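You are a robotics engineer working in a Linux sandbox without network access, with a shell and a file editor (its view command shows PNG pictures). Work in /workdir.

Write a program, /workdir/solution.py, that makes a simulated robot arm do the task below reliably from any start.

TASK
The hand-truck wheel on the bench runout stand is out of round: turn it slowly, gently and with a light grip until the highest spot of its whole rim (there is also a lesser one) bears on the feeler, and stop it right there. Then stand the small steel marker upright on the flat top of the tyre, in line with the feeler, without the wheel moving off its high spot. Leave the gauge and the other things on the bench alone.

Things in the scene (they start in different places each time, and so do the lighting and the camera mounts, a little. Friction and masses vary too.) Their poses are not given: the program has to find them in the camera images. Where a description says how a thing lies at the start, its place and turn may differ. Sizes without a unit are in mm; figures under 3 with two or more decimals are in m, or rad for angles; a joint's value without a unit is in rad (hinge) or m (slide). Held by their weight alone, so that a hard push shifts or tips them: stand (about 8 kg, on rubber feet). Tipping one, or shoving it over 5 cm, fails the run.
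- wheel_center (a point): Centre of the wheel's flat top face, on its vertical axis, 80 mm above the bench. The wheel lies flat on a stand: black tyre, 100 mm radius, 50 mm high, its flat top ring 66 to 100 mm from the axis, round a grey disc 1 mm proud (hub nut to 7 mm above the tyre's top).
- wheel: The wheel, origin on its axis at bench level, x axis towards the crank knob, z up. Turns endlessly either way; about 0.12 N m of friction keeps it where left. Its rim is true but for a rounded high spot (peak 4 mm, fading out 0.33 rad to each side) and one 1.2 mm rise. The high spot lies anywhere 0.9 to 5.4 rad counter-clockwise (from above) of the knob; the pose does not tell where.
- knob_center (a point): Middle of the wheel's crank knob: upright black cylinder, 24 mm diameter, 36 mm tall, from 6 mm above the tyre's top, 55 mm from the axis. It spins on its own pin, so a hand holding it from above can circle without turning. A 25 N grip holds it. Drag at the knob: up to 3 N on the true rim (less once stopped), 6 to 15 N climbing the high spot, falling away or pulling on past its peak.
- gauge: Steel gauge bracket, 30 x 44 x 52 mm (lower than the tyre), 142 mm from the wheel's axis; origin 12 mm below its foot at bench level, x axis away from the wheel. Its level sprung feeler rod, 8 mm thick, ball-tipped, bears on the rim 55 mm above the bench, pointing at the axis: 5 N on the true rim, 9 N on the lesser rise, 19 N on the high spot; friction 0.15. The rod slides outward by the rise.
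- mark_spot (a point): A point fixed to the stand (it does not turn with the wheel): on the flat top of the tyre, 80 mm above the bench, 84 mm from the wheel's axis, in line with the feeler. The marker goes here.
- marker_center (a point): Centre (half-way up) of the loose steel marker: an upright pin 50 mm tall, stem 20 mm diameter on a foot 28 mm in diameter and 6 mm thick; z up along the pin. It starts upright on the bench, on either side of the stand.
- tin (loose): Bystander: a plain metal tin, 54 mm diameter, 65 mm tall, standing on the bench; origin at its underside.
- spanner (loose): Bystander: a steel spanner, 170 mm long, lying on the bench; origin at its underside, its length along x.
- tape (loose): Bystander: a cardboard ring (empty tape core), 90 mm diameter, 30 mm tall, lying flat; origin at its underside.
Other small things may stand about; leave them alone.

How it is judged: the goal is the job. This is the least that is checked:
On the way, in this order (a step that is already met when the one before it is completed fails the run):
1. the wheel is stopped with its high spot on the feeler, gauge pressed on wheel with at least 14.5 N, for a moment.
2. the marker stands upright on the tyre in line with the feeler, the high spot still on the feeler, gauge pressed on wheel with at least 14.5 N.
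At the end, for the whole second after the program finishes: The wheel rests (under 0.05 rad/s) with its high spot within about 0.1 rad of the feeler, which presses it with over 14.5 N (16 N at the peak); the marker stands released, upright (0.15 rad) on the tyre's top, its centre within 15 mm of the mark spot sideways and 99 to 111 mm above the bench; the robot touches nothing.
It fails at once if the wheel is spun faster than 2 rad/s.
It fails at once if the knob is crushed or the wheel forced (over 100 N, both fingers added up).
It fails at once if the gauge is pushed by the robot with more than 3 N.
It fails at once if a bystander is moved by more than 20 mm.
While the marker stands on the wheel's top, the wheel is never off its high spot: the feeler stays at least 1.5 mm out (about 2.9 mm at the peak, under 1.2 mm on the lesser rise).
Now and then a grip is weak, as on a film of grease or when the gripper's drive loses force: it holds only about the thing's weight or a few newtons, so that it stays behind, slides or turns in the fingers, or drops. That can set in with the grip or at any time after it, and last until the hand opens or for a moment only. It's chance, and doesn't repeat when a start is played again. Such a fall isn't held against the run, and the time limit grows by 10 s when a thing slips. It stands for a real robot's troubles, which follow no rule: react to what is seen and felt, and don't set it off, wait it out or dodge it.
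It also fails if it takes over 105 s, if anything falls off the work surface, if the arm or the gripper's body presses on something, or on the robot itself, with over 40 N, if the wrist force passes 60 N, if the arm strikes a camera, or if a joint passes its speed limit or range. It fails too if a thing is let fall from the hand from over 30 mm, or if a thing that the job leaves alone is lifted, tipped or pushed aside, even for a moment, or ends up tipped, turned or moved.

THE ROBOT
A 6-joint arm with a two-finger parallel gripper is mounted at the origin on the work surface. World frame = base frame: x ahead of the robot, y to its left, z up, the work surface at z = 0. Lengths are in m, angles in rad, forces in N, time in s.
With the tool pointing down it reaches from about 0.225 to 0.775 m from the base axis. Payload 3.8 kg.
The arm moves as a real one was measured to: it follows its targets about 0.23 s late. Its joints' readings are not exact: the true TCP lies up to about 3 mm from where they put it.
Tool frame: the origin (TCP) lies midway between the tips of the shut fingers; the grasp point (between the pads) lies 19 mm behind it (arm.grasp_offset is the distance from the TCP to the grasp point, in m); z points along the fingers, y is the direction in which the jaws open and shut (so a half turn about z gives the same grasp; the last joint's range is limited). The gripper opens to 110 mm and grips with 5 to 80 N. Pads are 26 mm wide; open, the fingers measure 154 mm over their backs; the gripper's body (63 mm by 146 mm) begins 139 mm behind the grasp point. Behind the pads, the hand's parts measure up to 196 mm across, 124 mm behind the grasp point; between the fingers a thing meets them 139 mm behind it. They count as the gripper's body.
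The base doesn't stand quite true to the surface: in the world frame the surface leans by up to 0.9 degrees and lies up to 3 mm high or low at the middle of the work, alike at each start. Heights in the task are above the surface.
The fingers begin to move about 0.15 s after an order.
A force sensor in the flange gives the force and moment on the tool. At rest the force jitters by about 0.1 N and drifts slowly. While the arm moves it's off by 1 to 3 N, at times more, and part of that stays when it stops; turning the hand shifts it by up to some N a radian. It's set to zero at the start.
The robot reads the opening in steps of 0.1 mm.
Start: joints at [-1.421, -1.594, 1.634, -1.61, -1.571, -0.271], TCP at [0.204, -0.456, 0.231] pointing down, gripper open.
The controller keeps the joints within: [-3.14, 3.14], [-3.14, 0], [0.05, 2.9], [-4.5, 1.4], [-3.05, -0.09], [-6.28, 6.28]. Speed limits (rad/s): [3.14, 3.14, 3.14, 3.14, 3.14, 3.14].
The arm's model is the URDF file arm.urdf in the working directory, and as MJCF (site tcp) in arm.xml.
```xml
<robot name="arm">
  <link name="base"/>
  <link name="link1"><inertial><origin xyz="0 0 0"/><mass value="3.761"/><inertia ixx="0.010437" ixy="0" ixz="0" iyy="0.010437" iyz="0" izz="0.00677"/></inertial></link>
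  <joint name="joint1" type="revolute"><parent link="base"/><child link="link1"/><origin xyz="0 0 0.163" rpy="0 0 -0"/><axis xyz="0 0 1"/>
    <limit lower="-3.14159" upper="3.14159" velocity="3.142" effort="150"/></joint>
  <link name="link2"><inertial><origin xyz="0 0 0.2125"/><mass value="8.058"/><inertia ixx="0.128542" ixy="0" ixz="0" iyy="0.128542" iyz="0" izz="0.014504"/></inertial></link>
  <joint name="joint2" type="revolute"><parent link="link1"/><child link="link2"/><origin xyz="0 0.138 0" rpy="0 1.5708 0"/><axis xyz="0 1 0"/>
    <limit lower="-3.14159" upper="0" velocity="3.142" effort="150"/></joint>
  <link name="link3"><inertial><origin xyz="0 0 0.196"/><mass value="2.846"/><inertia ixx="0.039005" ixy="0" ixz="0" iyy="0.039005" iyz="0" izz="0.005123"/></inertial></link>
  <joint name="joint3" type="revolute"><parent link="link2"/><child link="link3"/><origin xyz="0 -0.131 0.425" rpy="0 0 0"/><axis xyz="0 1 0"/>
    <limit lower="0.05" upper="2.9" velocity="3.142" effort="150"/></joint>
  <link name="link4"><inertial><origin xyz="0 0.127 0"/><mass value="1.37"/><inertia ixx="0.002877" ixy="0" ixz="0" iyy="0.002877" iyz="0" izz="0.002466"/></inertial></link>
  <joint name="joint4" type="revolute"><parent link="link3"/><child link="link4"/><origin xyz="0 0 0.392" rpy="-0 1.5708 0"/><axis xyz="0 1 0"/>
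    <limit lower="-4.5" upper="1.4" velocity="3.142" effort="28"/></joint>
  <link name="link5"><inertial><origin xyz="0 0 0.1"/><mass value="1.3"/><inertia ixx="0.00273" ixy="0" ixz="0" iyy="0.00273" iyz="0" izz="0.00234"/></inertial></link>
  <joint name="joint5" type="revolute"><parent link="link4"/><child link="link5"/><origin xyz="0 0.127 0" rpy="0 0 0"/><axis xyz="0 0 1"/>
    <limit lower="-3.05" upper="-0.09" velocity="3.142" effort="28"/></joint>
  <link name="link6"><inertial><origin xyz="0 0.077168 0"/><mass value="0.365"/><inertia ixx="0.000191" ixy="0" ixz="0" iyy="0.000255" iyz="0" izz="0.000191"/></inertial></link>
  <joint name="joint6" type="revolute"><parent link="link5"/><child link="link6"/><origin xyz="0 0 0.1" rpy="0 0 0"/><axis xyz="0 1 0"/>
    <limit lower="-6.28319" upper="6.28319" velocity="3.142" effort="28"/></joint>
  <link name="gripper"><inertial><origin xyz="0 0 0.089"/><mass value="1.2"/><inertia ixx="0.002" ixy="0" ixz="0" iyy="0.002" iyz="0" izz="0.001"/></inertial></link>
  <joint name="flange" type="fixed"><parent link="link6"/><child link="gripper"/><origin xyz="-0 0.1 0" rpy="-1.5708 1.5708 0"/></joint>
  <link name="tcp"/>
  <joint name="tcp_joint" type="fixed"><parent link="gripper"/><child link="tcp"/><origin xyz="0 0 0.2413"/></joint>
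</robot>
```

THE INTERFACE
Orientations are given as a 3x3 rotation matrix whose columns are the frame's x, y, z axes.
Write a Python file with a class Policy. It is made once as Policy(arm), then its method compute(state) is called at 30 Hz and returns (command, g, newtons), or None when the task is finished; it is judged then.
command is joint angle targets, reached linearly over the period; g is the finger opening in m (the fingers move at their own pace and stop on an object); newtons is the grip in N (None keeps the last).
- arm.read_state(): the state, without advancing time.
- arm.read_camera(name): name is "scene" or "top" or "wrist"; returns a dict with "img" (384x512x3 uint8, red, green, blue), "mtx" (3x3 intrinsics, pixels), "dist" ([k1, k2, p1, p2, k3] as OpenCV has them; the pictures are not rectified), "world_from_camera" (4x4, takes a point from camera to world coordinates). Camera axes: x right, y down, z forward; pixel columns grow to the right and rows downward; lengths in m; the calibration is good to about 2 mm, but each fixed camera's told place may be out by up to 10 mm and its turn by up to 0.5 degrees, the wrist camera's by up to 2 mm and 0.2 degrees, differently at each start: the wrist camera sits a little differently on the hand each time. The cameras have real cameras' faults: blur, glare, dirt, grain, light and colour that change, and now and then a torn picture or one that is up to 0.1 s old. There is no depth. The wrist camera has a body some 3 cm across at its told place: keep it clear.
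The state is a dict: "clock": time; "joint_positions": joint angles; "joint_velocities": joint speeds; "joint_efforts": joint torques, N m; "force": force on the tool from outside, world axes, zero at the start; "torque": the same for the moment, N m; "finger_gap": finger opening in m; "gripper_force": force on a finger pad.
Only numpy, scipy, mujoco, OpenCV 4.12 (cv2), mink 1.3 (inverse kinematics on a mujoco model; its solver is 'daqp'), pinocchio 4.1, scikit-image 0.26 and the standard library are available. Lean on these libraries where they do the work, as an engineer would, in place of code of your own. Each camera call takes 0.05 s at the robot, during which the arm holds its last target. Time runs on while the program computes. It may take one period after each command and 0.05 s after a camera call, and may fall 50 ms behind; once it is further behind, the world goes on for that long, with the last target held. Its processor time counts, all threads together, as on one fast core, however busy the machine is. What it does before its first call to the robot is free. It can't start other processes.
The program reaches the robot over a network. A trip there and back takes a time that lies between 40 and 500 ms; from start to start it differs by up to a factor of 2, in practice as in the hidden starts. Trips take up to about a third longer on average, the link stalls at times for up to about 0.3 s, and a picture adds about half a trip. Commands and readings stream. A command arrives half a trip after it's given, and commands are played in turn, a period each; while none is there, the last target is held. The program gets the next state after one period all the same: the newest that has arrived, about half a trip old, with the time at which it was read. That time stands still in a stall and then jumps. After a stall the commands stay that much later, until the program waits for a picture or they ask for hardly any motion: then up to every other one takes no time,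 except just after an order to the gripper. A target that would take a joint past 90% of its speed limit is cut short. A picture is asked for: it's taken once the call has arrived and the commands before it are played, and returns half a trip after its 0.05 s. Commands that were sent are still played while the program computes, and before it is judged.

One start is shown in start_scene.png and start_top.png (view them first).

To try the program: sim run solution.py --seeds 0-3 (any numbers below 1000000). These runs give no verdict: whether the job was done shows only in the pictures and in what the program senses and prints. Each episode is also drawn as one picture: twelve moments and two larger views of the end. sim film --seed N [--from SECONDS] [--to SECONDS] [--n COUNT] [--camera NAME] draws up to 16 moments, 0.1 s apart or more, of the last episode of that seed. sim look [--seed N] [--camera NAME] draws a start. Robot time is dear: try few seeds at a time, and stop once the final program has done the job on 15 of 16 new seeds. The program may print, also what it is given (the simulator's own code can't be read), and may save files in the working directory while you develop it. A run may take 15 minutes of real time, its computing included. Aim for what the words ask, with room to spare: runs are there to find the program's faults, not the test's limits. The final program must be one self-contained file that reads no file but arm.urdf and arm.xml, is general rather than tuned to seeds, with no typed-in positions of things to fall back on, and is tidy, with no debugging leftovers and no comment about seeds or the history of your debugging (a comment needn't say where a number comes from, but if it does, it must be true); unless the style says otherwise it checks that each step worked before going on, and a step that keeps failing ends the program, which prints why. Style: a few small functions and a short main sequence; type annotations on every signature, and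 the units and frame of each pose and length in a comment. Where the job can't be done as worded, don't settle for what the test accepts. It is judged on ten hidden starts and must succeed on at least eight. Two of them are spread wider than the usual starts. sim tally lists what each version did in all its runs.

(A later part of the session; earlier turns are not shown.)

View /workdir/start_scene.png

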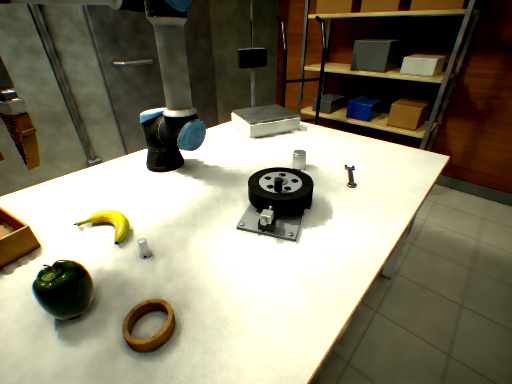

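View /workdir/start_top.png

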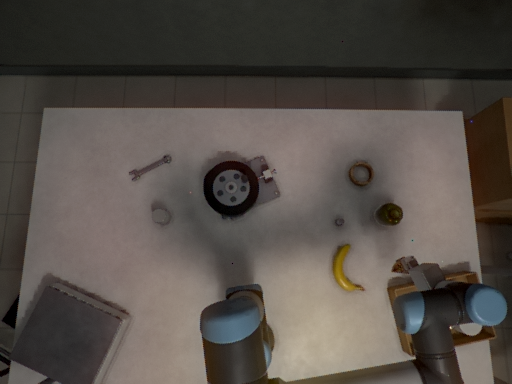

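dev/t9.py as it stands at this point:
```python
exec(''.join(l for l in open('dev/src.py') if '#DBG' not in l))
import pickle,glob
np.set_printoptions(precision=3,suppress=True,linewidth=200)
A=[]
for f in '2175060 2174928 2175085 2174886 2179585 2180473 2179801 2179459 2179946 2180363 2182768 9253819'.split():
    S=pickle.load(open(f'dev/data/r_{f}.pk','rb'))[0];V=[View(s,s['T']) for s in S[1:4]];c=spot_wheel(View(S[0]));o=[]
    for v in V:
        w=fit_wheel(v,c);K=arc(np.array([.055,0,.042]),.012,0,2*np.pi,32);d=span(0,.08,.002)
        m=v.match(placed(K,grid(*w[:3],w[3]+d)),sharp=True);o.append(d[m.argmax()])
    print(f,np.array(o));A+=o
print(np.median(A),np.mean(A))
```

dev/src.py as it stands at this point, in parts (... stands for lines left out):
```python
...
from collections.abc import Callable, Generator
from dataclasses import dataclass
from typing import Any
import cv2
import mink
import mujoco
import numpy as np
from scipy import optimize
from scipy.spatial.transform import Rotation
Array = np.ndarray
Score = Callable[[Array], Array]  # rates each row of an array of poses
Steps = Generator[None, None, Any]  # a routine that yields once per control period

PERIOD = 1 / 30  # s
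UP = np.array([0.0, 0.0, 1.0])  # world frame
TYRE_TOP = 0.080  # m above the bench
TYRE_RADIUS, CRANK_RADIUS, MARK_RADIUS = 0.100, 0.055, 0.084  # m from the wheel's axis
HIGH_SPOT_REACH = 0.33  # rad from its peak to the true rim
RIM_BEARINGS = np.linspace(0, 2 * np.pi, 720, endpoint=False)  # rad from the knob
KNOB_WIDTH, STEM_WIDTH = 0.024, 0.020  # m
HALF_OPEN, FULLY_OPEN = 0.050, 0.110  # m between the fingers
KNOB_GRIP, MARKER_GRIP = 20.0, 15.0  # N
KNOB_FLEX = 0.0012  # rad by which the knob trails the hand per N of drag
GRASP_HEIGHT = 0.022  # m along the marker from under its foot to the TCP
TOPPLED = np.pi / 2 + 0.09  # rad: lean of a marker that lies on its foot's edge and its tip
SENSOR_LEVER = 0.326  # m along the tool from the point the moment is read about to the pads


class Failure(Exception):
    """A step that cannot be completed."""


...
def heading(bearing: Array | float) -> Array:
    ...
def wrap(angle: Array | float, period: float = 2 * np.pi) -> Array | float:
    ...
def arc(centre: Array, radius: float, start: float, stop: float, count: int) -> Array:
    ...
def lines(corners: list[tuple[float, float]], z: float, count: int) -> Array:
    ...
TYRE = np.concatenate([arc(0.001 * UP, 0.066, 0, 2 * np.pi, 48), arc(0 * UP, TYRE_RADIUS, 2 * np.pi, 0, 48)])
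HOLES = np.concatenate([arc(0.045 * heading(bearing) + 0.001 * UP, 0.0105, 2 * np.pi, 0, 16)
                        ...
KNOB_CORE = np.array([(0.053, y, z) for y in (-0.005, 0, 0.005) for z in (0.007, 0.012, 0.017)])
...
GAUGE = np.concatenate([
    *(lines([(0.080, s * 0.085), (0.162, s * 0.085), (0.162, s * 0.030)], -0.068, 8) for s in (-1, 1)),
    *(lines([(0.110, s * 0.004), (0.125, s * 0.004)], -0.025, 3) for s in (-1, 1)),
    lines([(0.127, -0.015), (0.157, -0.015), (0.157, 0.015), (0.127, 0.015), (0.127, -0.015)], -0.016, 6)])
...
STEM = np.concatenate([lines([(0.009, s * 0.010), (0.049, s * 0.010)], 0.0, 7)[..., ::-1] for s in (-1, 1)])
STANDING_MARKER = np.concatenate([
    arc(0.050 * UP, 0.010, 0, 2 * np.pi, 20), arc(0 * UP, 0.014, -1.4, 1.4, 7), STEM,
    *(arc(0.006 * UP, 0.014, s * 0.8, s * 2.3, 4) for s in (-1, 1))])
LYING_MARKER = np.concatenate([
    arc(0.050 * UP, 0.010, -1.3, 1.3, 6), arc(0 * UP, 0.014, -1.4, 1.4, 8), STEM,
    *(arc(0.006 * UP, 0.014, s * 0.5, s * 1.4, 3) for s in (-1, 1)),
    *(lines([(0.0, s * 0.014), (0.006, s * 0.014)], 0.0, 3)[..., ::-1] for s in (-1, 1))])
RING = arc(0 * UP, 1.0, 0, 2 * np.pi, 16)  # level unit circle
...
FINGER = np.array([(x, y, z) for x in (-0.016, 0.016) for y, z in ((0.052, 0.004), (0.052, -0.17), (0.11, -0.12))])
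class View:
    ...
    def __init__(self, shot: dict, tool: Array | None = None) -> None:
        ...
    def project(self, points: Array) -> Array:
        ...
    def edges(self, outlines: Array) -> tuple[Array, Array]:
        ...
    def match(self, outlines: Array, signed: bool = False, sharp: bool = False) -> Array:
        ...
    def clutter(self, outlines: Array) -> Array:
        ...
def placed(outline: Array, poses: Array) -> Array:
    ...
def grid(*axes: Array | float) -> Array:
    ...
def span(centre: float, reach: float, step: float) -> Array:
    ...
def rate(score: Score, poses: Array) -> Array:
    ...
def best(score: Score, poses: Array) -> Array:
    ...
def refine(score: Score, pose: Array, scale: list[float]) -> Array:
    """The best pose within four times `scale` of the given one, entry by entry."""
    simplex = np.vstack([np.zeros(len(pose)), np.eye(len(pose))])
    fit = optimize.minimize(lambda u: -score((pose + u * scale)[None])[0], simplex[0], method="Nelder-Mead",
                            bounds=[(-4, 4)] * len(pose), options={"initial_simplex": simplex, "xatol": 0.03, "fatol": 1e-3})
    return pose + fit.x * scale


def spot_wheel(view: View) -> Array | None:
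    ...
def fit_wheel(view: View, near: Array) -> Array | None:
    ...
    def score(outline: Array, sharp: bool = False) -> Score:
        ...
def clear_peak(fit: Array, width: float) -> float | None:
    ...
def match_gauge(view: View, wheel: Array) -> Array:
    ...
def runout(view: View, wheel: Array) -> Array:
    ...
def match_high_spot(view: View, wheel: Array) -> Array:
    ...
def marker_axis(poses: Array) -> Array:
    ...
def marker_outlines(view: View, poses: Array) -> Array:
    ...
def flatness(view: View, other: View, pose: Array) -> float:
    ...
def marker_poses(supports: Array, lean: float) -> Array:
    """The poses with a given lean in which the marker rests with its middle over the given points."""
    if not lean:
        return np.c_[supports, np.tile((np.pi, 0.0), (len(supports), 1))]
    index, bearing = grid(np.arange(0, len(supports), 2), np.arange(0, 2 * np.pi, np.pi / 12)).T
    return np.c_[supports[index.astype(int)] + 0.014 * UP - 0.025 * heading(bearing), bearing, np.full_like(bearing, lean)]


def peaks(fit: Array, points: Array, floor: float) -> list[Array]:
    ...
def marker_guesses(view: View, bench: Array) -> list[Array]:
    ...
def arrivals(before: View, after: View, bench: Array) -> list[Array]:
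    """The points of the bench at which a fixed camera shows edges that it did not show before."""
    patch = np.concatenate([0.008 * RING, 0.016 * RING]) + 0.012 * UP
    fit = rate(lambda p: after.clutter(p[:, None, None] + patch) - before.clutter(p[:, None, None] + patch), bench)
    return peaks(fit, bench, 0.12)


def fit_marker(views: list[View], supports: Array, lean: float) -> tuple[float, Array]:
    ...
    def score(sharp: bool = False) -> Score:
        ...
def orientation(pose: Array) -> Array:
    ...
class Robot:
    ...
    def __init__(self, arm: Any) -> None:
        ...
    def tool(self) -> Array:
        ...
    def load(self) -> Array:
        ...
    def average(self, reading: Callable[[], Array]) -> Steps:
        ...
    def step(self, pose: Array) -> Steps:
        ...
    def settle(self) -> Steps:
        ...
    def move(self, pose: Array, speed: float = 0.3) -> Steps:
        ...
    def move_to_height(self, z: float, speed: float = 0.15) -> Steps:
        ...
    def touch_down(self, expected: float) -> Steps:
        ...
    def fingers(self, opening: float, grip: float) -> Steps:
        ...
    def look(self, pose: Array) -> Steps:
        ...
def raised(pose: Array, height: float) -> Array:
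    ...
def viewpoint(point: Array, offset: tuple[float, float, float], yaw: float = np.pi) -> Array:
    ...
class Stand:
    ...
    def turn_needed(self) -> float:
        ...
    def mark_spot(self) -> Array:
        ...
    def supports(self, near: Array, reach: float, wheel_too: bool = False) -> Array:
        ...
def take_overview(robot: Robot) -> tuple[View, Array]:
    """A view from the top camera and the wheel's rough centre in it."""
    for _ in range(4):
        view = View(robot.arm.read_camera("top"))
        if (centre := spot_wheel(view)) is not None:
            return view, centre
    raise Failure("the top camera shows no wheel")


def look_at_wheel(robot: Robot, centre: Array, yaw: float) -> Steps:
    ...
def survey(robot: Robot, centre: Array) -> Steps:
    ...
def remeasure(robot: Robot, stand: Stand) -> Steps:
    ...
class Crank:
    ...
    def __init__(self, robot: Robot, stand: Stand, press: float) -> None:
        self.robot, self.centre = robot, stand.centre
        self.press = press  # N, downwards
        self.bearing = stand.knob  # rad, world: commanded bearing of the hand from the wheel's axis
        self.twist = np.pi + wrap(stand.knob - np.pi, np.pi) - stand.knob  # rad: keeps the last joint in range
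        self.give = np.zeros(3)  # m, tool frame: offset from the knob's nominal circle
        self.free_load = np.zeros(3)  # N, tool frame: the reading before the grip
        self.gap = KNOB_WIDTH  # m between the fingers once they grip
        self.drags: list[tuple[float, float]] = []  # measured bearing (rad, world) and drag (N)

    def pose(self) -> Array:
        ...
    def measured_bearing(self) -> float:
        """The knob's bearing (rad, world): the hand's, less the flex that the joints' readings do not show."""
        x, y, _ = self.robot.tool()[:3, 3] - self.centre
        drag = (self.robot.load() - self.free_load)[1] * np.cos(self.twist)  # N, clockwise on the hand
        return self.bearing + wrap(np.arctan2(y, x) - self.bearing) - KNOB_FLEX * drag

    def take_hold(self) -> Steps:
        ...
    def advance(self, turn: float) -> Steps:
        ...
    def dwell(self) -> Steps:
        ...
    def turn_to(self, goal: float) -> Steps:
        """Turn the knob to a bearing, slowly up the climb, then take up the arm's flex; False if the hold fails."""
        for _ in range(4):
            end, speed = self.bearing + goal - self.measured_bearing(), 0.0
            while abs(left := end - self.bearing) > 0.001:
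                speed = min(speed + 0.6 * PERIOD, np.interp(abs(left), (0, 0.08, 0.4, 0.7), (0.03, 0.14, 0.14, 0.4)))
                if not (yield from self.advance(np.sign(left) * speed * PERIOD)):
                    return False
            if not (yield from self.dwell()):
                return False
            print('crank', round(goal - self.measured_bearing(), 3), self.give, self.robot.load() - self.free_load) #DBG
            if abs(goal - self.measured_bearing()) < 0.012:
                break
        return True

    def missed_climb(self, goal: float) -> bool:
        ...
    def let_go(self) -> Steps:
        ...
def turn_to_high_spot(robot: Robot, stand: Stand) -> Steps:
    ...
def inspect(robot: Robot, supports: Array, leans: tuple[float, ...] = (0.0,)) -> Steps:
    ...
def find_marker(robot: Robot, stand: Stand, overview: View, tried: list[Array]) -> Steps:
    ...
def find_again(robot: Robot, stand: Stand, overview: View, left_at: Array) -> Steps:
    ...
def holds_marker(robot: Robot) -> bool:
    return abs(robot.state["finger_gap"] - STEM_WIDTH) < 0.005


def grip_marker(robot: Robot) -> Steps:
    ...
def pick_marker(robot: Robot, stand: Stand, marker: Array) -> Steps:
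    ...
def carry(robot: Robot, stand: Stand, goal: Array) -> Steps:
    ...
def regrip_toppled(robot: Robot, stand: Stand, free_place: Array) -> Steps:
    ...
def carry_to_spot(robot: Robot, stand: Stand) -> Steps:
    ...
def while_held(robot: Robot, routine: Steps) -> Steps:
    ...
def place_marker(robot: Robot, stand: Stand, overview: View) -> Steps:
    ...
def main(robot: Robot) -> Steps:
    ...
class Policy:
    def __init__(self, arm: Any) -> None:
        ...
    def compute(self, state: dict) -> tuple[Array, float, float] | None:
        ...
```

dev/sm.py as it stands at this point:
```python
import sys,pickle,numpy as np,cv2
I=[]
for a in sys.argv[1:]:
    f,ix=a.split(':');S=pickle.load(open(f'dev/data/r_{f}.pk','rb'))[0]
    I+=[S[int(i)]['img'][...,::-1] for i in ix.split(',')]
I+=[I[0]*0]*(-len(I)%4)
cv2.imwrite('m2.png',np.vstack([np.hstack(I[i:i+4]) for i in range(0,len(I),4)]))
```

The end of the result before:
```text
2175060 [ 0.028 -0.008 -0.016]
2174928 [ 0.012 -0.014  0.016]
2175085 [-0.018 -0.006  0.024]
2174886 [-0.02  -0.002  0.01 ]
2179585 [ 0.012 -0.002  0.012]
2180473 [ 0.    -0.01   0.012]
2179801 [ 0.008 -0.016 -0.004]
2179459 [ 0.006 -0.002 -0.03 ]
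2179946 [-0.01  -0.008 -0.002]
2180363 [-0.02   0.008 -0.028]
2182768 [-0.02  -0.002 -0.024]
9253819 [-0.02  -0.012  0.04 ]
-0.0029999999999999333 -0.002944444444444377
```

```bash
cd /workdir; python - <<'E'
s=open('dev/src.py').read()
def R(a,b):
    global s
    assert s.count(a)==1,a
    s=s.replace(a,b)
R("        x, y, _ = self.robot.tool()[:3, 3] - self.centre\n","        x, y, _ = self.robot.tool()[:3] @ (0, JAW_OFFSET, 0, 1) - self.centre\n")
R("GRASP_HEIGHT =","JAW_OFFSET = -0.0009  # m along the tool's y axis from the TCP to where a gripped knob sits\nGRASP_HEIGHT =")
R('''        for _ in range(4):
            end, speed''','''        sense = np.sign(goal - self.bearing)
        for _ in range(4):
            end, speed''')
R("if abs(goal - self.measured_bearing()) < 0.012","if sense * (goal - self.measured_bearing()) < 0.012")
R("KNOB_WIDTH, STEM_WIDTH = 0.024, 0.020  # m","KNOB_GAP, STEM_GAP = 0.022, 0.018  # m between the fingers when their soft pads grip these")
s=s.replace("KNOB_WIDTH","KNOB_GAP").replace("STEM_WIDTH","STEM_GAP")
open('dev/src.py','w').write(s)
E
cat > dev/t10.py <<'E'
exec(''.join(l for l in open('dev/src.py') if '#DBG' not in l))
import pickle
rows=[]
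for f in '2174928 2179585 2180473 2179801 2179459 2180363 1515748 8119993 9253819'.split():
    S=pickle.load(open(f'dev/data/r_{f}.pk','rb'))[0];c=spot_wheel(View(S[0]));r=[];P=[]
    for s in(S[2],S[-1]):
        v=View(s,s['T']);w=fit_wheel(v,c);g=RIM_BEARINGS[match_gauge(v,w).argmax()]
        pts=grid(np.arange(-.015,.015,.0002),np.arange(.095,.205,.0002),-.025)[:,[1,0,2]]
        I=cv2.remap(v.grey,v.project(placed(pts,np.r_[w[:3],g][None])).reshape(150,-1,2),None,cv2.INTER_CUBIC)
        I=cv2.cvtColor(np.uint8(np.clip(I/I.max()*255,0,255)),8);I[:12,::25]=(0,0,255);I[-12:,::25]=(0,0,255);r.append(I[25:-25]);r[-1][:8,::25]=(0,0,255)
    rows.append(np.vstack(r+[r[0][:6]*0]))
cv2.imwrite('m.png',np.hstack([np.vstack(rows[i:i+3]) for i in(0,3,6)]))
E
python dev/t10.py; grep -v '#DBG' dev/src.py > solution.py; awk 'length>120{print FILENAME":"FNR": "length}' solution.py; wc -l solution.py; sed -n '/^# -* the wheel/,$p' solution.py
```

View /workdir/m.png

```text
solution.py:165: 125
solution.py:253: 123
solution.py:609: 122
736 solution.py
# ---------------------------------------------------------------- the wheel

@dataclass
class Stand:
    centre: Array  # m, world: centre of the wheel's top face
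    knob: float  # rad, world: bearing from the centre
    feeler: float  # rad, world: bearing from the centre
    high_spot: float  # rad, wheel frame: bearing from the knob

    def turn_needed(self) -> float:
        return wrap(self.feeler - self.knob - self.high_spot)

    def mark_spot(self) -> Array:
        return self.centre + MARK_RADIUS * heading(self.feeler)

    def supports(self, near: Array, reach: float, wheel_too: bool = False) -> Array:
        """Points (m, world) round a place, within the arm's reach, on the bare bench and maybe on the wheel."""
        points = grid(span(near[0], reach, 0.0025), span(near[1], reach, 0.0025), self.centre[2])
        points = points[(abs(np.hypot(*points.T[:2]) - 0.5) < 0.26) & (points[:, 0] > 0.2)]
        x, y, _ = Rotation.from_rotvec(-self.feeler * UP).as_matrix() @ (points - self.centre).T  # stand frame
        on_bench = (np.hypot(x, y) > 0.115) & ((x < 0) | (x > 0.19) | (abs(y) > 0.095))
        off_knob = np.linalg.norm(points - self.centre - CRANK_RADIUS * heading(self.knob), axis=1) > 0.022
        points[on_bench, 2] -= TYRE_TOP
        return points[on_bench | (wheel_too & off_knob & (np.hypot(x, y) < TYRE_RADIUS))]


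def take_overview(robot: Robot) -> tuple[View, Array]:
    """A view from the top camera and the wheel's rough centre in it."""
    for _ in range(4):
        view = View(robot.arm.read_camera("top"))
        if (centre := spot_wheel(view)) is not None:
            return view, centre
    raise Failure("the top camera shows no wheel")


def look_at_wheel(robot: Robot, centre: Array, yaw: float) -> Steps:
    """A wrist view of the wheel and the wheel's pose in it."""
    for shift in (0.0, 0.03, 0.06):
        view = yield from robot.look(viewpoint(centre, (shift, 0, -0.17), yaw))
        if (wheel := fit_wheel(view, centre)) is not None:
            return view, wheel
    raise Failure("the wheel cannot be made out")


def survey(robot: Robot, centre: Array) -> Steps:
    """Measure the stand from opposite sides, which also shows the wrist camera's mounting error."""
    for yaw in (0.0, 1.0, 2.0):
        looks = [(yield from look_at_wheel(robot, centre, yaw)), (yield from look_at_wheel(robot, centre, yaw + np.pi))]
        feeler = clear_peak(np.mean([match_gauge(*look) for look in looks], 0), 0.15)
        high_spot = clear_peak(np.mean([match_high_spot(*look) for look in looks], 0), HIGH_SPOT_REACH)
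        (_, first), (_, second) = looks
        centre = (first + second)[:3] / 2
        agree = abs(wrap(first[3] - second[3])) < 0.05 and np.linalg.norm(centre - first[:3]) < 0.008
        if agree and feeler is not None and high_spot is not None:
            robot.camera_shift = orientation(robot.pose).T @ (centre - second[:3]) * (1, 1, 0)
            return Stand(centre, first[3] + wrap(second[3] - first[3]) / 2, feeler, high_spot)
    raise Failure("the gauge or the high spot cannot be made out")


def remeasure(robot: Robot, stand: Stand) -> Steps:
    """Bring the stand's place and the wheel's turn up to date, looking down on the feeler."""
    for yaw in wrap(stand.feeler) + np.pi + np.array([0.0, 0.5, -0.5]):
        view, wheel = yield from look_at_wheel(robot, stand.centre, yaw)
        if (feeler := clear_peak(match_gauge(view, wheel), 0.15)) is not None:
            stand.centre, stand.knob, stand.feeler = wheel[:3], wheel[3], feeler
            return
    raise Failure("the gauge cannot be made out")


class Crank:
    """One hold on the knob. The hand turns with the wheel, so that a pad's face does the pushing.

    It gives way radially, and bears down on the knob so that the stand does not slide on the bench.
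    """

    def __init__(self, robot: Robot, stand: Stand, press: float) -> None:
        self.robot, self.centre = robot, stand.centre
        self.press = press  # N, downwards
        self.bearing = stand.knob  # rad, world: commanded bearing of the hand from the wheel's axis
        self.twist = np.pi + wrap(stand.knob - np.pi, np.pi) - stand.knob  # rad: keeps the last joint in range
        self.give = np.zeros(3)  # m, tool frame: offset from the knob's nominal circle
        self.free_load = np.zeros(3)  # N, tool frame: the reading before the grip
        self.gap = KNOB_GAP  # m between the fingers once they grip
        self.drags: list[tuple[float, float]] = []  # measured bearing (rad, world) and drag (N)

    def pose(self) -> Array:
        grasp = self.centre + CRANK_RADIUS * heading(self.bearing) + 0.008 * UP
        return viewpoint(grasp, tuple(self.give), self.bearing + self.twist)

    def measured_bearing(self) -> float:
        """The knob's bearing (rad, world): the hand's, less the flex that the joints' readings do not show."""
        x, y, _ = self.robot.tool()[:3] @ (0, JAW_OFFSET, 0, 1) - self.centre
        drag = (self.robot.load() - self.free_load)[1] * np.cos(self.twist)  # N, clockwise on the hand
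        return self.bearing + wrap(np.arctan2(y, x) - self.bearing) - KNOB_FLEX * drag

    def take_hold(self) -> Steps:
        """Grip the knob; False if it is not between the fingers."""
        self.robot.opening = HALF_OPEN
        yield from self.robot.move(raised(self.pose(), 0.06))
        yield from self.robot.move(self.pose(), 0.08)
        yield from self.robot.settle()
        self.free_load = yield from self.robot.average(self.robot.load)
        self.gap = yield from self.robot.fingers(0.0, KNOB_GRIP)
        return abs(self.gap - KNOB_GAP) < 0.005 and (yield from self.dwell())

    def advance(self, turn: float) -> Steps:
        """Turn a little for one period while giving way to the load; False if the hold has failed."""
        load = self.robot.load() - self.free_load
        self.give = np.clip(self.give + 1e-4 * PERIOD * np.array([load[0], 0, load[2] + self.press]), -0.011, 0.011)
        self.bearing += turn
        if turn:
            self.drags.append((self.measured_bearing(), abs(load[1])))
        yield from self.robot.step(self.pose())
        return abs(self.robot.state["finger_gap"] - self.gap) < 0.003 and np.linalg.norm(load) < 45

    def dwell(self) -> Steps:
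        """Hold still until the late readings have caught up; False if the hold has failed."""
        for _ in range(40):
            if not (yield from self.advance(0.0)):
                return False
        return True

    def turn_to(self, goal: float) -> Steps:
        """Turn the knob to a bearing, slowly up the climb, then take up the arm's flex; False if the hold fails."""
        sense = np.sign(goal - self.bearing)
        for _ in range(4):
            end, speed = self.bearing + goal - self.measured_bearing(), 0.0
            while abs(left := end - self.bearing) > 0.001:
                speed = min(speed + 0.6 * PERIOD, np.interp(abs(left), (0, 0.08, 0.4, 0.7), (0.03, 0.14, 0.14, 0.4)))
                if not (yield from self.advance(np.sign(left) * speed * PERIOD)):
                    return False
            if not (yield from self.dwell()):
                return False
            if sense * (goal - self.measured_bearing()) < 0.012:
                break
        return True

    def missed_climb(self, goal: float) -> bool:
        """Whether, after a stretch of true rim, the drag stayed low on what should be the high spot's flank."""
        bearings, drags = np.reshape(self.drags, (-1, 2)).T
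        away = abs(bearings - goal)
        flank, rim = drags[(away > 0.17) & (away < 0.26)], drags[away > 0.4]
        return len(rim) > 30 and np.mean(flank) < 1.4 * np.median(rim)

    def let_go(self) -> Steps:
        yield from self.robot.fingers(HALF_OPEN, KNOB_GRIP)
        yield from self.robot.move_to_height(self.centre[2] + 0.08)


def turn_to_high_spot(robot: Robot, stand: Stand) -> Steps:
    for press in (14.0, 16.0, 18.0, 18.0):
        crank, goal = Crank(robot, stand, press), stand.knob + stand.turn_needed()
        turned = (yield from crank.take_hold()) and (yield from crank.turn_to(goal))
        yield from crank.let_go()
        if turned and crank.missed_climb(goal):
            raise Failure("no climb was felt where the high spot was seen")
        yield from remeasure(robot, stand)
        if abs(stand.turn_needed()) < 0.055:
            return
        print(f"The high spot is still {stand.turn_needed():.2f} rad from the feeler.")
    raise Failure("the wheel does not stop on its high spot")


# ---------------------------------------------------------------- the marker

def inspect(robot: Robot, supports: Array, leans: tuple[float, ...] = (0.0,)) -> Steps:
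    """The marker's pose, from two slanting views of a patch of points; None if it is not there."""
    if not len(supports):
        return None
    middle = np.r_[supports[:, :2].mean(0), supports[:, 2].max()]
    aside = min(0.19, 0.23 - np.ptp(supports[:, 1]) / 2)  # m: as far as keeps the whole patch in view
    yaw = np.pi + np.arctan2(middle[1], middle[0])
    poses = [viewpoint(middle, (0.0, side, -0.16), yaw) for side in (aside, -aside)]
    views = []
    for pose in sorted(poses, key=lambda pose: np.linalg.norm(pose - robot.pose)):
        views.append((yield from robot.look(pose)))
    margin, marker = max((fit_marker(views, supports, lean) for lean in leans), key=lambda fit: fit[0])
    return marker if margin > 0 else None


def find_marker(robot: Robot, stand: Stand, overview: View, tried: list[Array]) -> Steps:
    """Inspect the guesses from the overview, then those from a sweep of the wrist camera, adding each to `tried`."""
    for place in [None, *grid(np.array([0.49, 0.62, 0.33]), np.array([0.33, -0.33]), 0.0)]:  # m, world
        if place is None:
            guesses = marker_guesses(overview, stand.supports(stand.centre, 0.7))
        else:
            view = yield from robot.look(viewpoint(place, (0.06, 0, -0.33)))
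            guesses = marker_guesses(view, stand.supports(place, 0.24))
        for guess in guesses:
            if all(np.linalg.norm(guess - other) > 0.02 for other in tried):
                tried.append(guess)
                if (marker := (yield from inspect(robot, stand.supports(guess, 0.03)))) is not None:
                    return marker
    raise Failure("the marker cannot be found")


def find_again(robot: Robot, stand: Stand, overview: View, left_at: Array) -> Steps:
    """Find the marker: upright where it left the hand (m, world), else where the bench has changed, else on the wheel."""
    if (marker := (yield from inspect(robot, stand.supports(left_at, 0.025, True)))) is not None:
        return marker
    yield from robot.move(robot.home)
    yield from robot.settle()
    places = arrivals(overview, View(robot.arm.read_camera("top")), stand.supports(stand.centre, 0.7))
    for patch in [*(stand.supports(place, 0.035) for place in places), stand.supports(stand.centre, 0.09, True)]:
        if (marker := (yield from inspect(robot, patch, (0.0, TOPPLED)))) is not None:
            return marker
    raise Failure("the marker has fallen and cannot be found")


def holds_marker(robot: Robot) -> bool:
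    return abs(robot.state["finger_gap"] - STEM_GAP) < 0.005


def grip_marker(robot: Robot) -> Steps:
    """Close the fingers; False unless they hold the stem firmly."""
    yield from robot.settle()
    yield from robot.fingers(0.0, MARKER_GRIP)
    return holds_marker(robot) and robot.state["gripper_force"] > MARKER_GRIP / 2


def pick_marker(robot: Robot, stand: Stand, marker: Array) -> Steps:
    """Grip the stem from straight above; False if that fails."""
    grasp = np.r_[marker[:3] + GRASP_HEIGHT * marker_axis(marker), marker[3] % (2 * np.pi), 0.0]
    robot.opening = HALF_OPEN
    yield from robot.move(np.r_[grasp[:2], stand.centre[2] + 0.07, grasp[3:]])
    yield from robot.move(grasp, 0.12)
    if marker[4]:  # toppled: feel for what it lies on
        yield from robot.touch_down(grasp[2] - 0.012)
        yield from robot.move(raised(robot.pose, 0.002))
    return (yield from grip_marker(robot))


def carry(robot: Robot, stand: Stand, goal: Array) -> Steps:
    """Carry the marker to a hand pose, high enough to clear the knob, and set it down by touch."""
    above = np.r_[goal[:2], stand.centre[2] + 0.08, goal[3:]]
    yield from robot.move_to_height(above[2])
    yield from robot.move(above, 0.25)
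    yield from robot.move(raised(goal, 0.02), 0.12)
    yield from robot.touch_down(goal[2])


def regrip_toppled(robot: Robot, stand: Stand, free_place: Array) -> Steps:
    """Lay the held marker on a free place (m, world), tip towards the base, and grip it again from a slant.

    Pitching the hand as far the other way then stands the marker up. False if the grip fails.
    """
    inwards = np.pi + np.arctan2(free_place[1], free_place[0])
    if not (yield from while_held(robot, carry(robot, stand, np.r_[free_place + 0.002 * UP, inwards, 0.0]))):
        return False
    yield from robot.fingers(HALF_OPEN, MARKER_GRIP)
    yield from robot.move(robot.pose + (0, 0, 0.011, 0, -TOPPLED / 2))  # up, to keep the pads' corners clear
    return (yield from grip_marker(robot))


def carry_to_spot(robot: Robot, stand: Stand) -> Steps:
    yaw, pitch = robot.pose[3:]
    if pitch:
        yaw -= wrap(yaw)  # so that the hand leans towards the base, away from the gauge
    yield from carry(robot, stand, np.r_[stand.mark_spot() + GRASP_HEIGHT * UP, yaw, -pitch])


def while_held(robot: Robot, routine: Steps) -> Steps:
    """Run a routine, but break it off and return False if the marker leaves the fingers."""
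    for _ in routine:
        yield
        if not holds_marker(robot):
            print("The marker slipped out of the fingers.")
            return False
    return True


def place_marker(robot: Robot, stand: Stand, overview: View) -> Steps:
    tried: list[Array] = []  # m, world: places where the marker was looked for
    marker = yield from find_marker(robot, stand, overview, tried)
    origin, touched = marker[:3], False
    for _ in range(4):
        held = yield from pick_marker(robot, stand, marker)
        touched = touched or robot.state["finger_gap"] > 0.002
        if held and marker[4]:
            held = yield from regrip_toppled(robot, stand, origin)
        if held:
            yield from while_held(robot, carry_to_spot(robot, stand))
        left_at = robot.tool()[:3, 3]
        yield from robot.fingers(HALF_OPEN, MARKER_GRIP)
        yield from robot.move_to_height(max(robot.pose[2], stand.centre[2] + 0.09))
        if touched:
            marker = yield from find_again(robot, stand, overview, left_at)
        else:
            marker = yield from find_marker(robot, stand, overview, tried)
            origin = marker[:3]
        offset = marker[:3] - stand.mark_spot()
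        if not marker[4] and np.hypot(*offset[:2]) < 0.009:
            return
        print("The marker is not standing on the mark spot yet.")
    raise Failure("the marker does not stay on the mark spot")


# ---------------------------------------------------------------- the job

def main(robot: Robot) -> Steps:
    overview, centre = take_overview(robot)
    stand = yield from survey(robot, centre)
    yield from turn_to_high_spot(robot, stand)
    yield from place_marker(robot, stand, overview)
    yield from remeasure(robot, stand)
    if abs(stand.turn_needed()) > 0.08:
        raise Failure("the wheel has moved off its high spot")
    print(f"Done: the marker stands on the tyre, the high spot {abs(stand.turn_needed()):.3f} rad from the feeler.")


class Policy:
    def __init__(self, arm: Any) -> None:
        self.robot = Robot(arm)
        self.job = main(self.robot)

    def compute(self, state: dict) -> tuple[Array, float, float] | None:
        self.robot.state = state
        try:
            next(self.job)
        except StopIteration:
            return None
        except Failure as failure:
            print(f"Stopped: {failure}.")
            return None
        return self.robot.joints, self.robot.opening, self.robot.grip
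```

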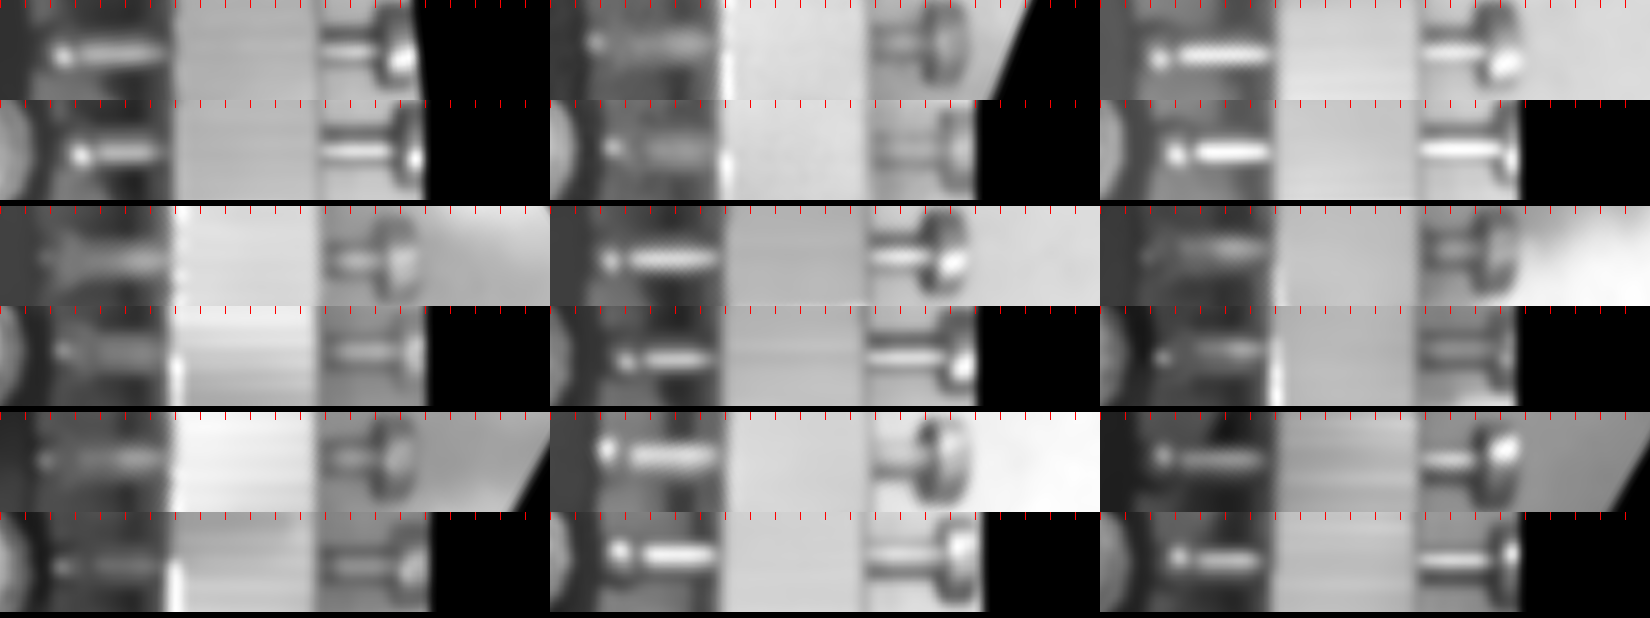

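```bash
cd /workdir; python - <<'E'
s=open('dev/src.py').read()
def R(a,b):
    global s
    assert s.count(a)==1,a
    s=s.replace(a,b)
R('''    simplex = np.vstack([np.zeros(len(pose)), np.eye(len(pose))])
    fit = optimize.minimize(lambda u: -score((pose + u * scale)[None])[0], simplex[0], method="Nelder-Mead",
                            bounds=[(-4, 4)] * len(pose), options={"initial_simplex": simplex, "xatol": 0.03, "fatol": 1e-3})''','''    simplex = np.vstack([np.zeros(len(pose)), np.eye(len(pose))])
    options = {"initial_simplex": simplex, "xatol": 0.03, "fatol": 1e-3}
    fit = optimize.minimize(lambda u: -score((pose + u * scale)[None])[0], simplex[0], method="Nelder-Mead",
                            bounds=[(-4, 4)] * len(pose), options=options)''')
R('''    return np.c_[supports[index.astype(int)] + 0.014 * UP - 0.025 * heading(bearing), bearing, np.full_like(bearing, lean)]''','''    feet = supports[index.astype(int)] + 0.014 * UP - 0.025 * heading(bearing)
    return np.c_[feet, bearing, np.full_like(bearing, lean)]''')
R("Find the marker: upright where it left the hand (m, world), else where the bench has changed, else on the wheel.","Look for the marker upright where it left the hand (m, world), then where the bench has changed, then on the wheel.")
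R('''"""Look for the marker upright where it left the hand (m, world), then where the bench has changed, then on the wheel."""''','''"""The pose of the marker that left the hand at a point (m, world).

    It is looked for upright right there, then wherever the bench has changed, then on the wheel.
    """''')
R("peaks(fit, bench, 0.12)","peaks(fit, bench, 0.22)")
R("# m, world\n        if place is None","# m, world: spread over the reach\n        if place is None")
R("np.array([0.49, 0.62, 0.33]), np.array([0.33, -0.33]), 0.0)]:  # m, world: spread over the reach","*SWEEP, 0.0)]:")
R("SENSOR_LEVER =","SWEEP = np.array([0.49, 0.62, 0.33]), np.array([0.33, -0.33])  # m: x and y of views that cover the arm's reach\nSENSOR_LEVER =")
R('''        if abs(stand.turn_needed()) < 0.055:''','''        if abs(stand.turn_needed()) < 0.055:''')
open('dev/src.py','w').write(s)
E
grep -v '#DBG' dev/src.py > solution.py; awk 'length>120{print FILENAME":"FNR": "length}' solution.py; sim run solution.py --seeds 100-107
```

```text
seed 100: ran (54.48 s, 0.6 s of it while the program computed)
  peaks (forces smoothed over 0.04 s; joint_speed as a share of its limit): {'wrist_N': 24.5, 'joint_speed': 0.76}
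  printed:
    Done: the marker stands on the tyre, the high spot 0.005 rad from the feeler.
seed 101: ran (51.09 s, 0.56 s of it while the program computed)
  peaks (forces smoothed over 0.04 s; joint_speed as a share of its limit): {'wrist_N': 25.32, 'joint_speed': 0.74}
  printed:
    Done: the marker stands on the tyre, the high spot 0.001 rad from the feeler.
seed 102: ran (56.66 s, 0.57 s of it while the program computed)
  peaks (forces smoothed over 0.04 s; joint_speed as a share of its limit): {'wrist_N': 25.05, 'joint_speed': 0.77}
  printed:
    Done: the marker stands on the tyre, the high spot 0.002 rad from the feeler.
seed 103: ran (53.38 s, 0.66 s of it while the program computed)
  peaks (forces smoothed over 0.04 s; joint_speed as a share of its limit): {'wrist_N': 23.18, 'joint_speed': 0.72}
  printed:
    Done: the marker stands on the tyre, the high spot 0.028 rad from the feeler.
seed 104: ran (54.68 s, 0.54 s of it while the program computed)
  peaks (forces smoothed over 0.04 s; joint_speed as a share of its limit): {'wrist_N': 24.99, 'joint_speed': 0.75}
  printed:
    Done: the marker stands on the tyre, the high spot 0.010 rad from the feeler.
seed 105: ran (58.24 s, 0.53 s of it while the program computed)
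  peaks (forces smoothed over 0.04 s; joint_speed as a share of its limit): {'wrist_N': 26.98, 'joint_speed': 0.71}
  printed:
    Done: the marker stands on the tyre, the high spot 0.026 rad from the feeler.
seed 106: ran (52.76 s, 0.65 s of it while the program computed)
  peaks (forces smoothed over 0.04 s; joint_speed as a share of its limit): {'wrist_N': 24.65, 'joint_speed': 0.72}
  printed:
    Done: the marker stands on the tyre, the high spot 0.013 rad from the feeler.
seed 107: ran (57.69 s, 0.53 s of it while the program computed)
  peaks (forces smoothed over 0.04 s; joint_speed as a share of its limit): {'wrist_N': 29.45, 'joint_speed': 0.75}
  printed:
    Done: the marker stands on the tyre, the high spot 0.016 rad from the feeler.
seed 100 drawn, picture: /workdir/pics/film_35_100.png
seed 101 drawn, picture: /workdir/pics/film_35_101.png
seed 102 drawn, picture: /workdir/pics/film_35_102.png
seed 103 drawn, picture: /workdir/pics/film_35_103.png
seed 104 drawn, picture: /workdir/pics/film_35_104.png
seed 105 drawn, picture: /workdir/pics/film_35_105.png
seed 106 drawn, picture: /workdir/pics/film_35_106.png
seed 107 drawn, picture: /workdir/pics/film_35_107.png
8 run
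```

```bash
cd /workdir; sim run solution.py --seeds 108-115 | grep -v drawn; python -c "
import cv2,numpy as np,glob
I=[cv2.imread(sorted(glob.glob(f'pics/film_*_{s}.png'))[-1])[675:1025,100:500] for s in range(100,116)]
cv2.imwrite('m.png',np.vstack([np.hstack(I[i:i+4]) for i in range(0,16,4)]))"
```

View /workdir/m.png

```text
seed 108: ran (62.57 s, 0.9 s of it while the program computed)
  peaks (forces smoothed over 0.04 s; joint_speed as a share of its limit): {'wrist_N': 26.86, 'joint_speed': 0.77}
  printed:
    Done: the marker stands on the tyre, the high spot 0.007 rad from the feeler.
seed 109: ran (54.36 s, 0.6 s of it while the program computed)
  peaks (forces smoothed over 0.04 s; joint_speed as a share of its limit): {'wrist_N': 24.33, 'joint_speed': 0.76}
  printed:
    Done: the marker stands on the tyre, the high spot 0.017 rad from the feeler.
seed 110: ran (52.78 s, 0.73 s of it while the program computed)
  peaks (forces smoothed over 0.04 s; joint_speed as a share of its limit): {'wrist_N': 28.39, 'joint_speed': 0.77}
  printed:
    Done: the marker stands on the tyre, the high spot 0.003 rad from the feeler.
seed 111: ran (58.03 s, 0.94 s of it while the program computed)
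  peaks (forces smoothed over 0.04 s; joint_speed as a share of its limit): {'wrist_N': 26.51, 'joint_speed': 0.75}
  printed:
    Done: the marker stands on the tyre, the high spot 0.033 rad from the feeler.
seed 112: ran (64.29 s, 0.82 s of it while the program computed)
  peaks (forces smoothed over 0.04 s; joint_speed as a share of its limit): {'wrist_N': 28.45, 'joint_speed': 0.73}
  printed:
    Done: the marker stands on the tyre, the high spot 0.012 rad from the feeler.
seed 113: ran (61.41 s, 1.16 s of it while the program computed)
  peaks (forces smoothed over 0.04 s; joint_speed as a share of its limit): {'wrist_N': 24.08, 'joint_speed': 0.73}
  printed:
    Stopped: the marker cannot be found.
seed 114: ran (55.64 s, 0.7 s of it while the program computed)
  peaks (forces smoothed over 0.04 s; joint_speed as a share of its limit): {'wrist_N': 30.61, 'joint_speed': 0.77}
  printed:
    Done: the marker stands on the tyre, the high spot 0.024 rad from the feeler.
seed 115: ran (66.78 s, 0.71 s of it while the program computed)
  peaks (forces smoothed over 0.04 s; joint_speed as a share of its limit): {'wrist_N': 25.63, 'joint_speed': 0.75}
  printed:
    Done: the marker stands on the tyre, the high spot 0.027 rad from the feeler.
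8 run
```

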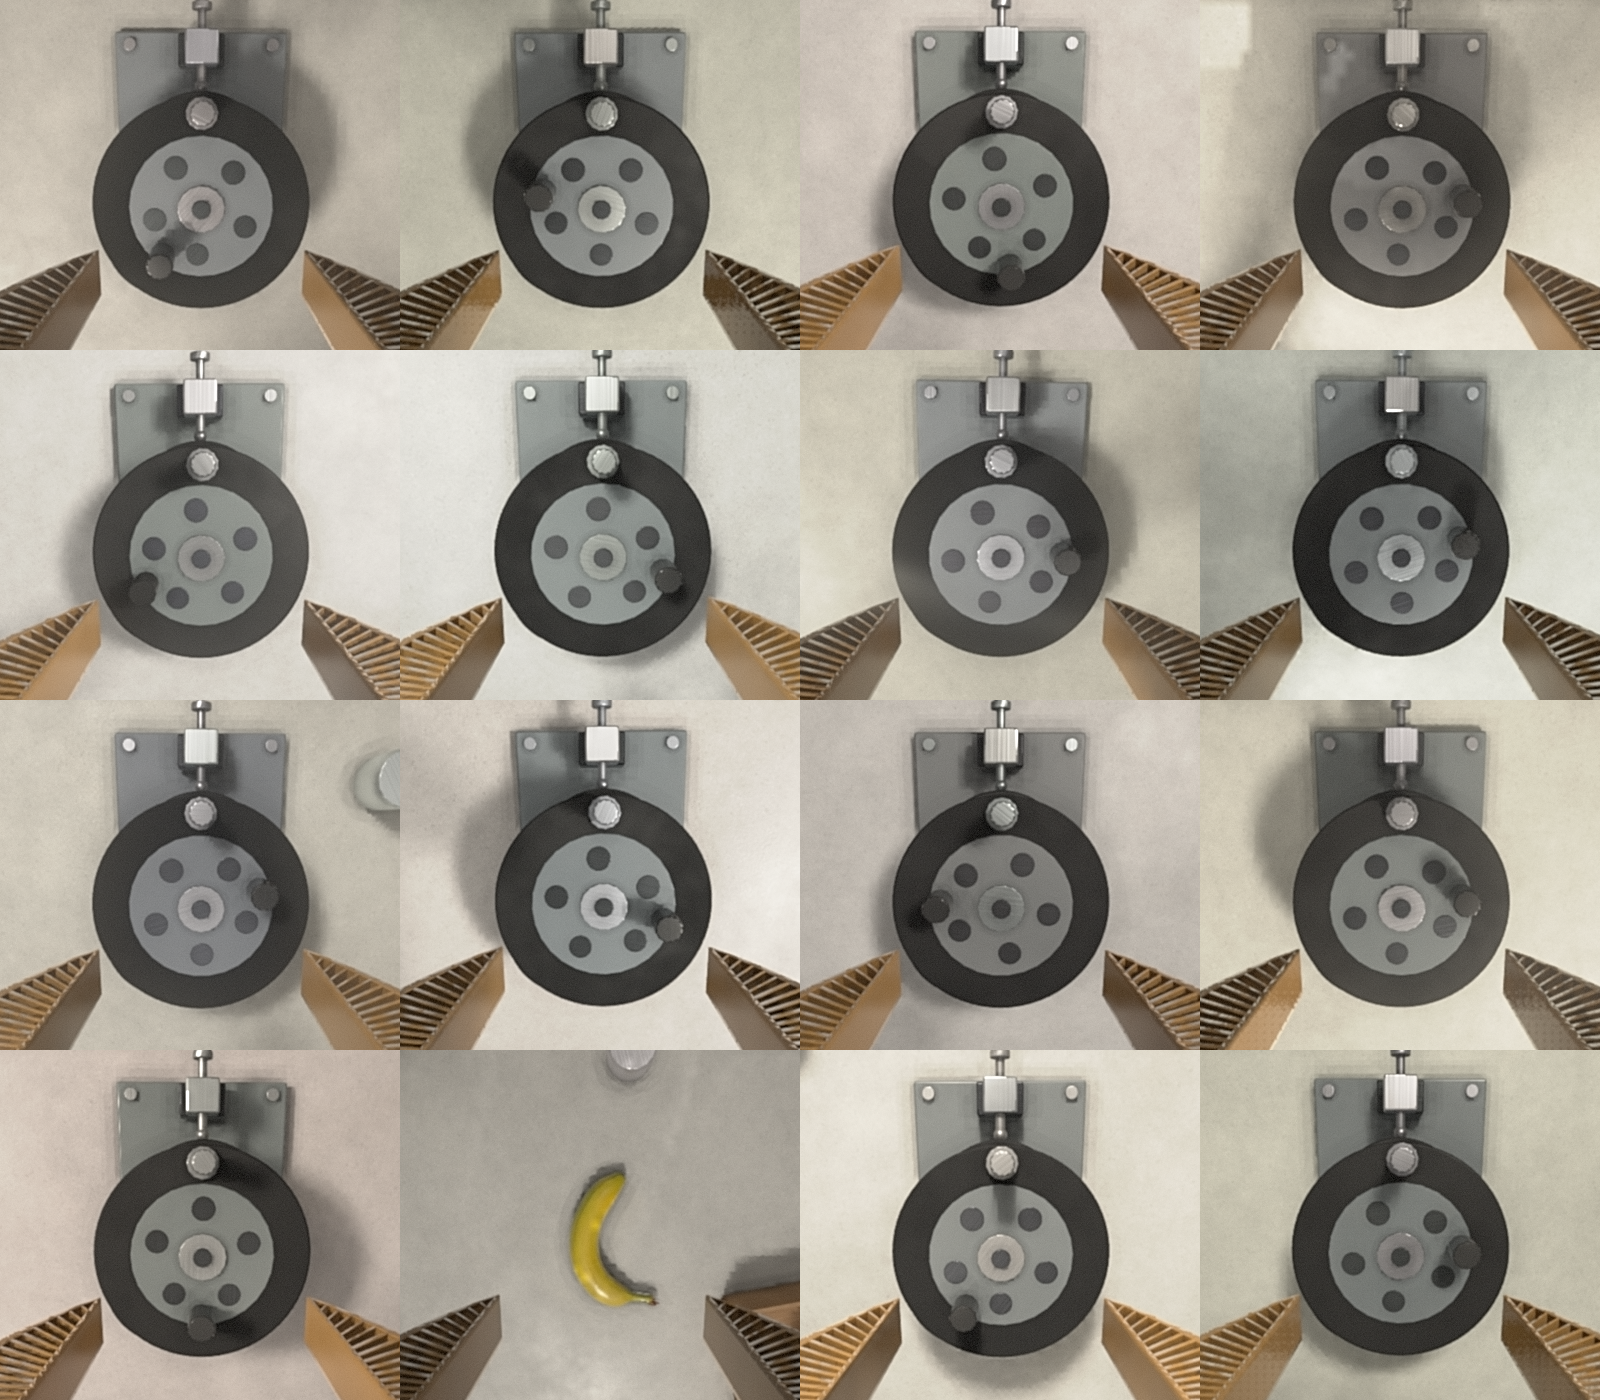

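```bash
cd /workdir; sim film --seed 113 --from 26 --to 46 --n 16 --camera wrist; sim look --seed 113 --camera top; sim tally solution.py; grep -n -i -e dbg -e seed solution.py; python - <<'E'
import cv2,glob,os,numpy as np
a=cv2.imread(max(glob.glob('pics/part_*_113.png'),key=os.path.getmtime));b=cv2.imread(max(glob.glob('pics/look_*'),key=os.path.getmtime))
b=cv2.resize(b,(a.shape[1],a.shape[1]*3//4));cv2.imwrite('m.png',np.vstack([a,b[:600]]))
E
```

View /workdir/m.png

```text
picture: /workdir/pics/part_3_113.png
picture: /workdir/pics/look_14.png
version 1, dev/ex1.py: 1 runs, on seeds 0; peak wrist force 1 N, highest fall 0 mm, largest shift of a thing to be left alone 0 mm
version 2, dev/ex2.py: 2 runs, on seeds 1-2; peak wrist force 31 N, highest fall 0 mm, largest shift of a thing to be left alone 0 mm
version 3, dev/ex3.py: 1 runs, on seeds 2; peak wrist force 25 N, highest fall 0 mm, largest shift of a thing to be left alone 0 mm
version 4, dev/run.py: 4 runs, on seeds 1,3-5; peak wrist force 30 N, highest fall 4 mm, largest shift of a thing to be left alone 0 mm
version 5, dev/run.py: 6 runs, on seeds 6-11; peak wrist force 29 N, highest fall 0 mm, largest shift of a thing to be left alone 0 mm
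version 6, dev/run.py: 3 runs, on seeds 0,6,9; peak wrist force 29 N, highest fall 0 mm, largest shift of a thing to be left alone 0 mm
version 7, dev/run.py: 2 runs, on seeds 7,9; peak wrist force 65 N, highest fall 102 mm, largest shift of a thing to be left alone 0 mm
version 8, dev/run.py: 2 runs, on seeds 5,9; peak wrist force 28 N, highest fall 91 mm, largest shift of a thing to be left alone 0 mm
version 9, dev/run.py: 2 runs, on seeds 5,9; peak wrist force 28 N, highest fall 103 mm, largest shift of a thing to be left alone 0 mm
version 10, dev/run2.py: 1 runs, on seeds 12; peak wrist force 31 N, highest fall 0 mm, largest shift of a thing to be left alone 0 mm
version 11, dev/run.py: 3 runs, on seeds 5-6,9; peak wrist force 28 N, highest fall 115 mm, largest shift of a thing to be left alone 0 mm
version 12, solution.py as it stands: 16 runs, on seeds 100-115; peak wrist force 31 N, highest fall 0 mm, largest shift of a thing to be left alone 0 mm
```

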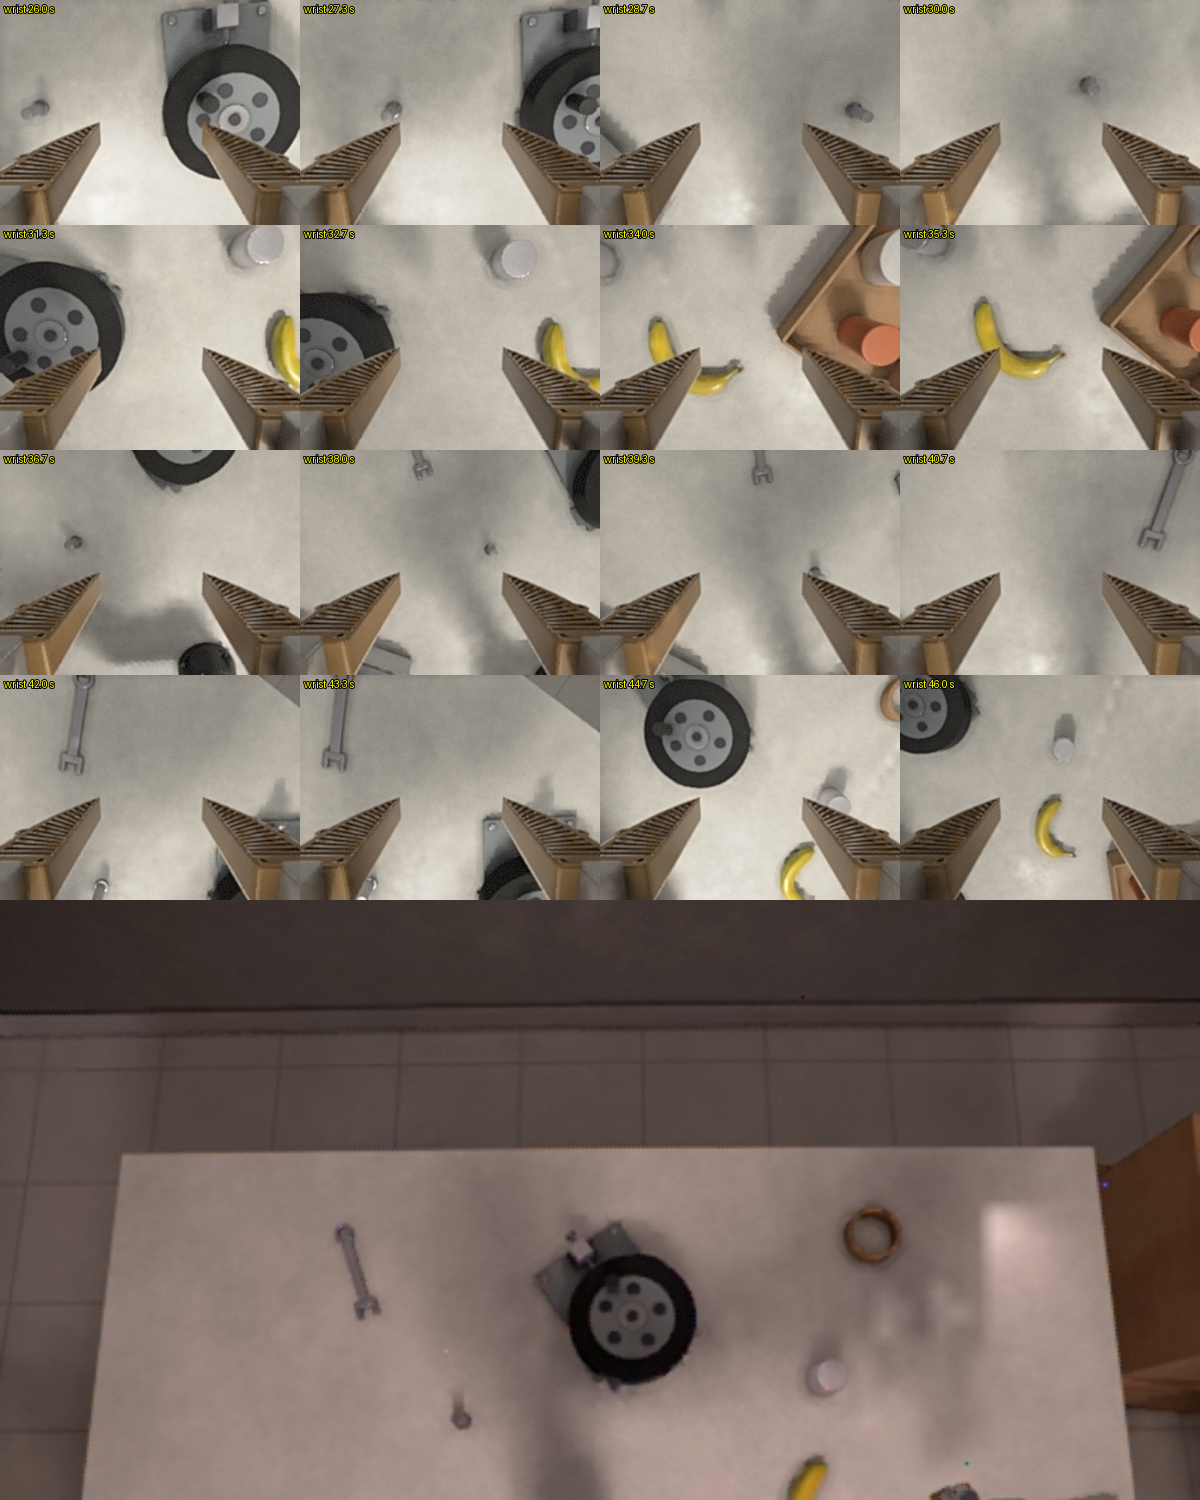

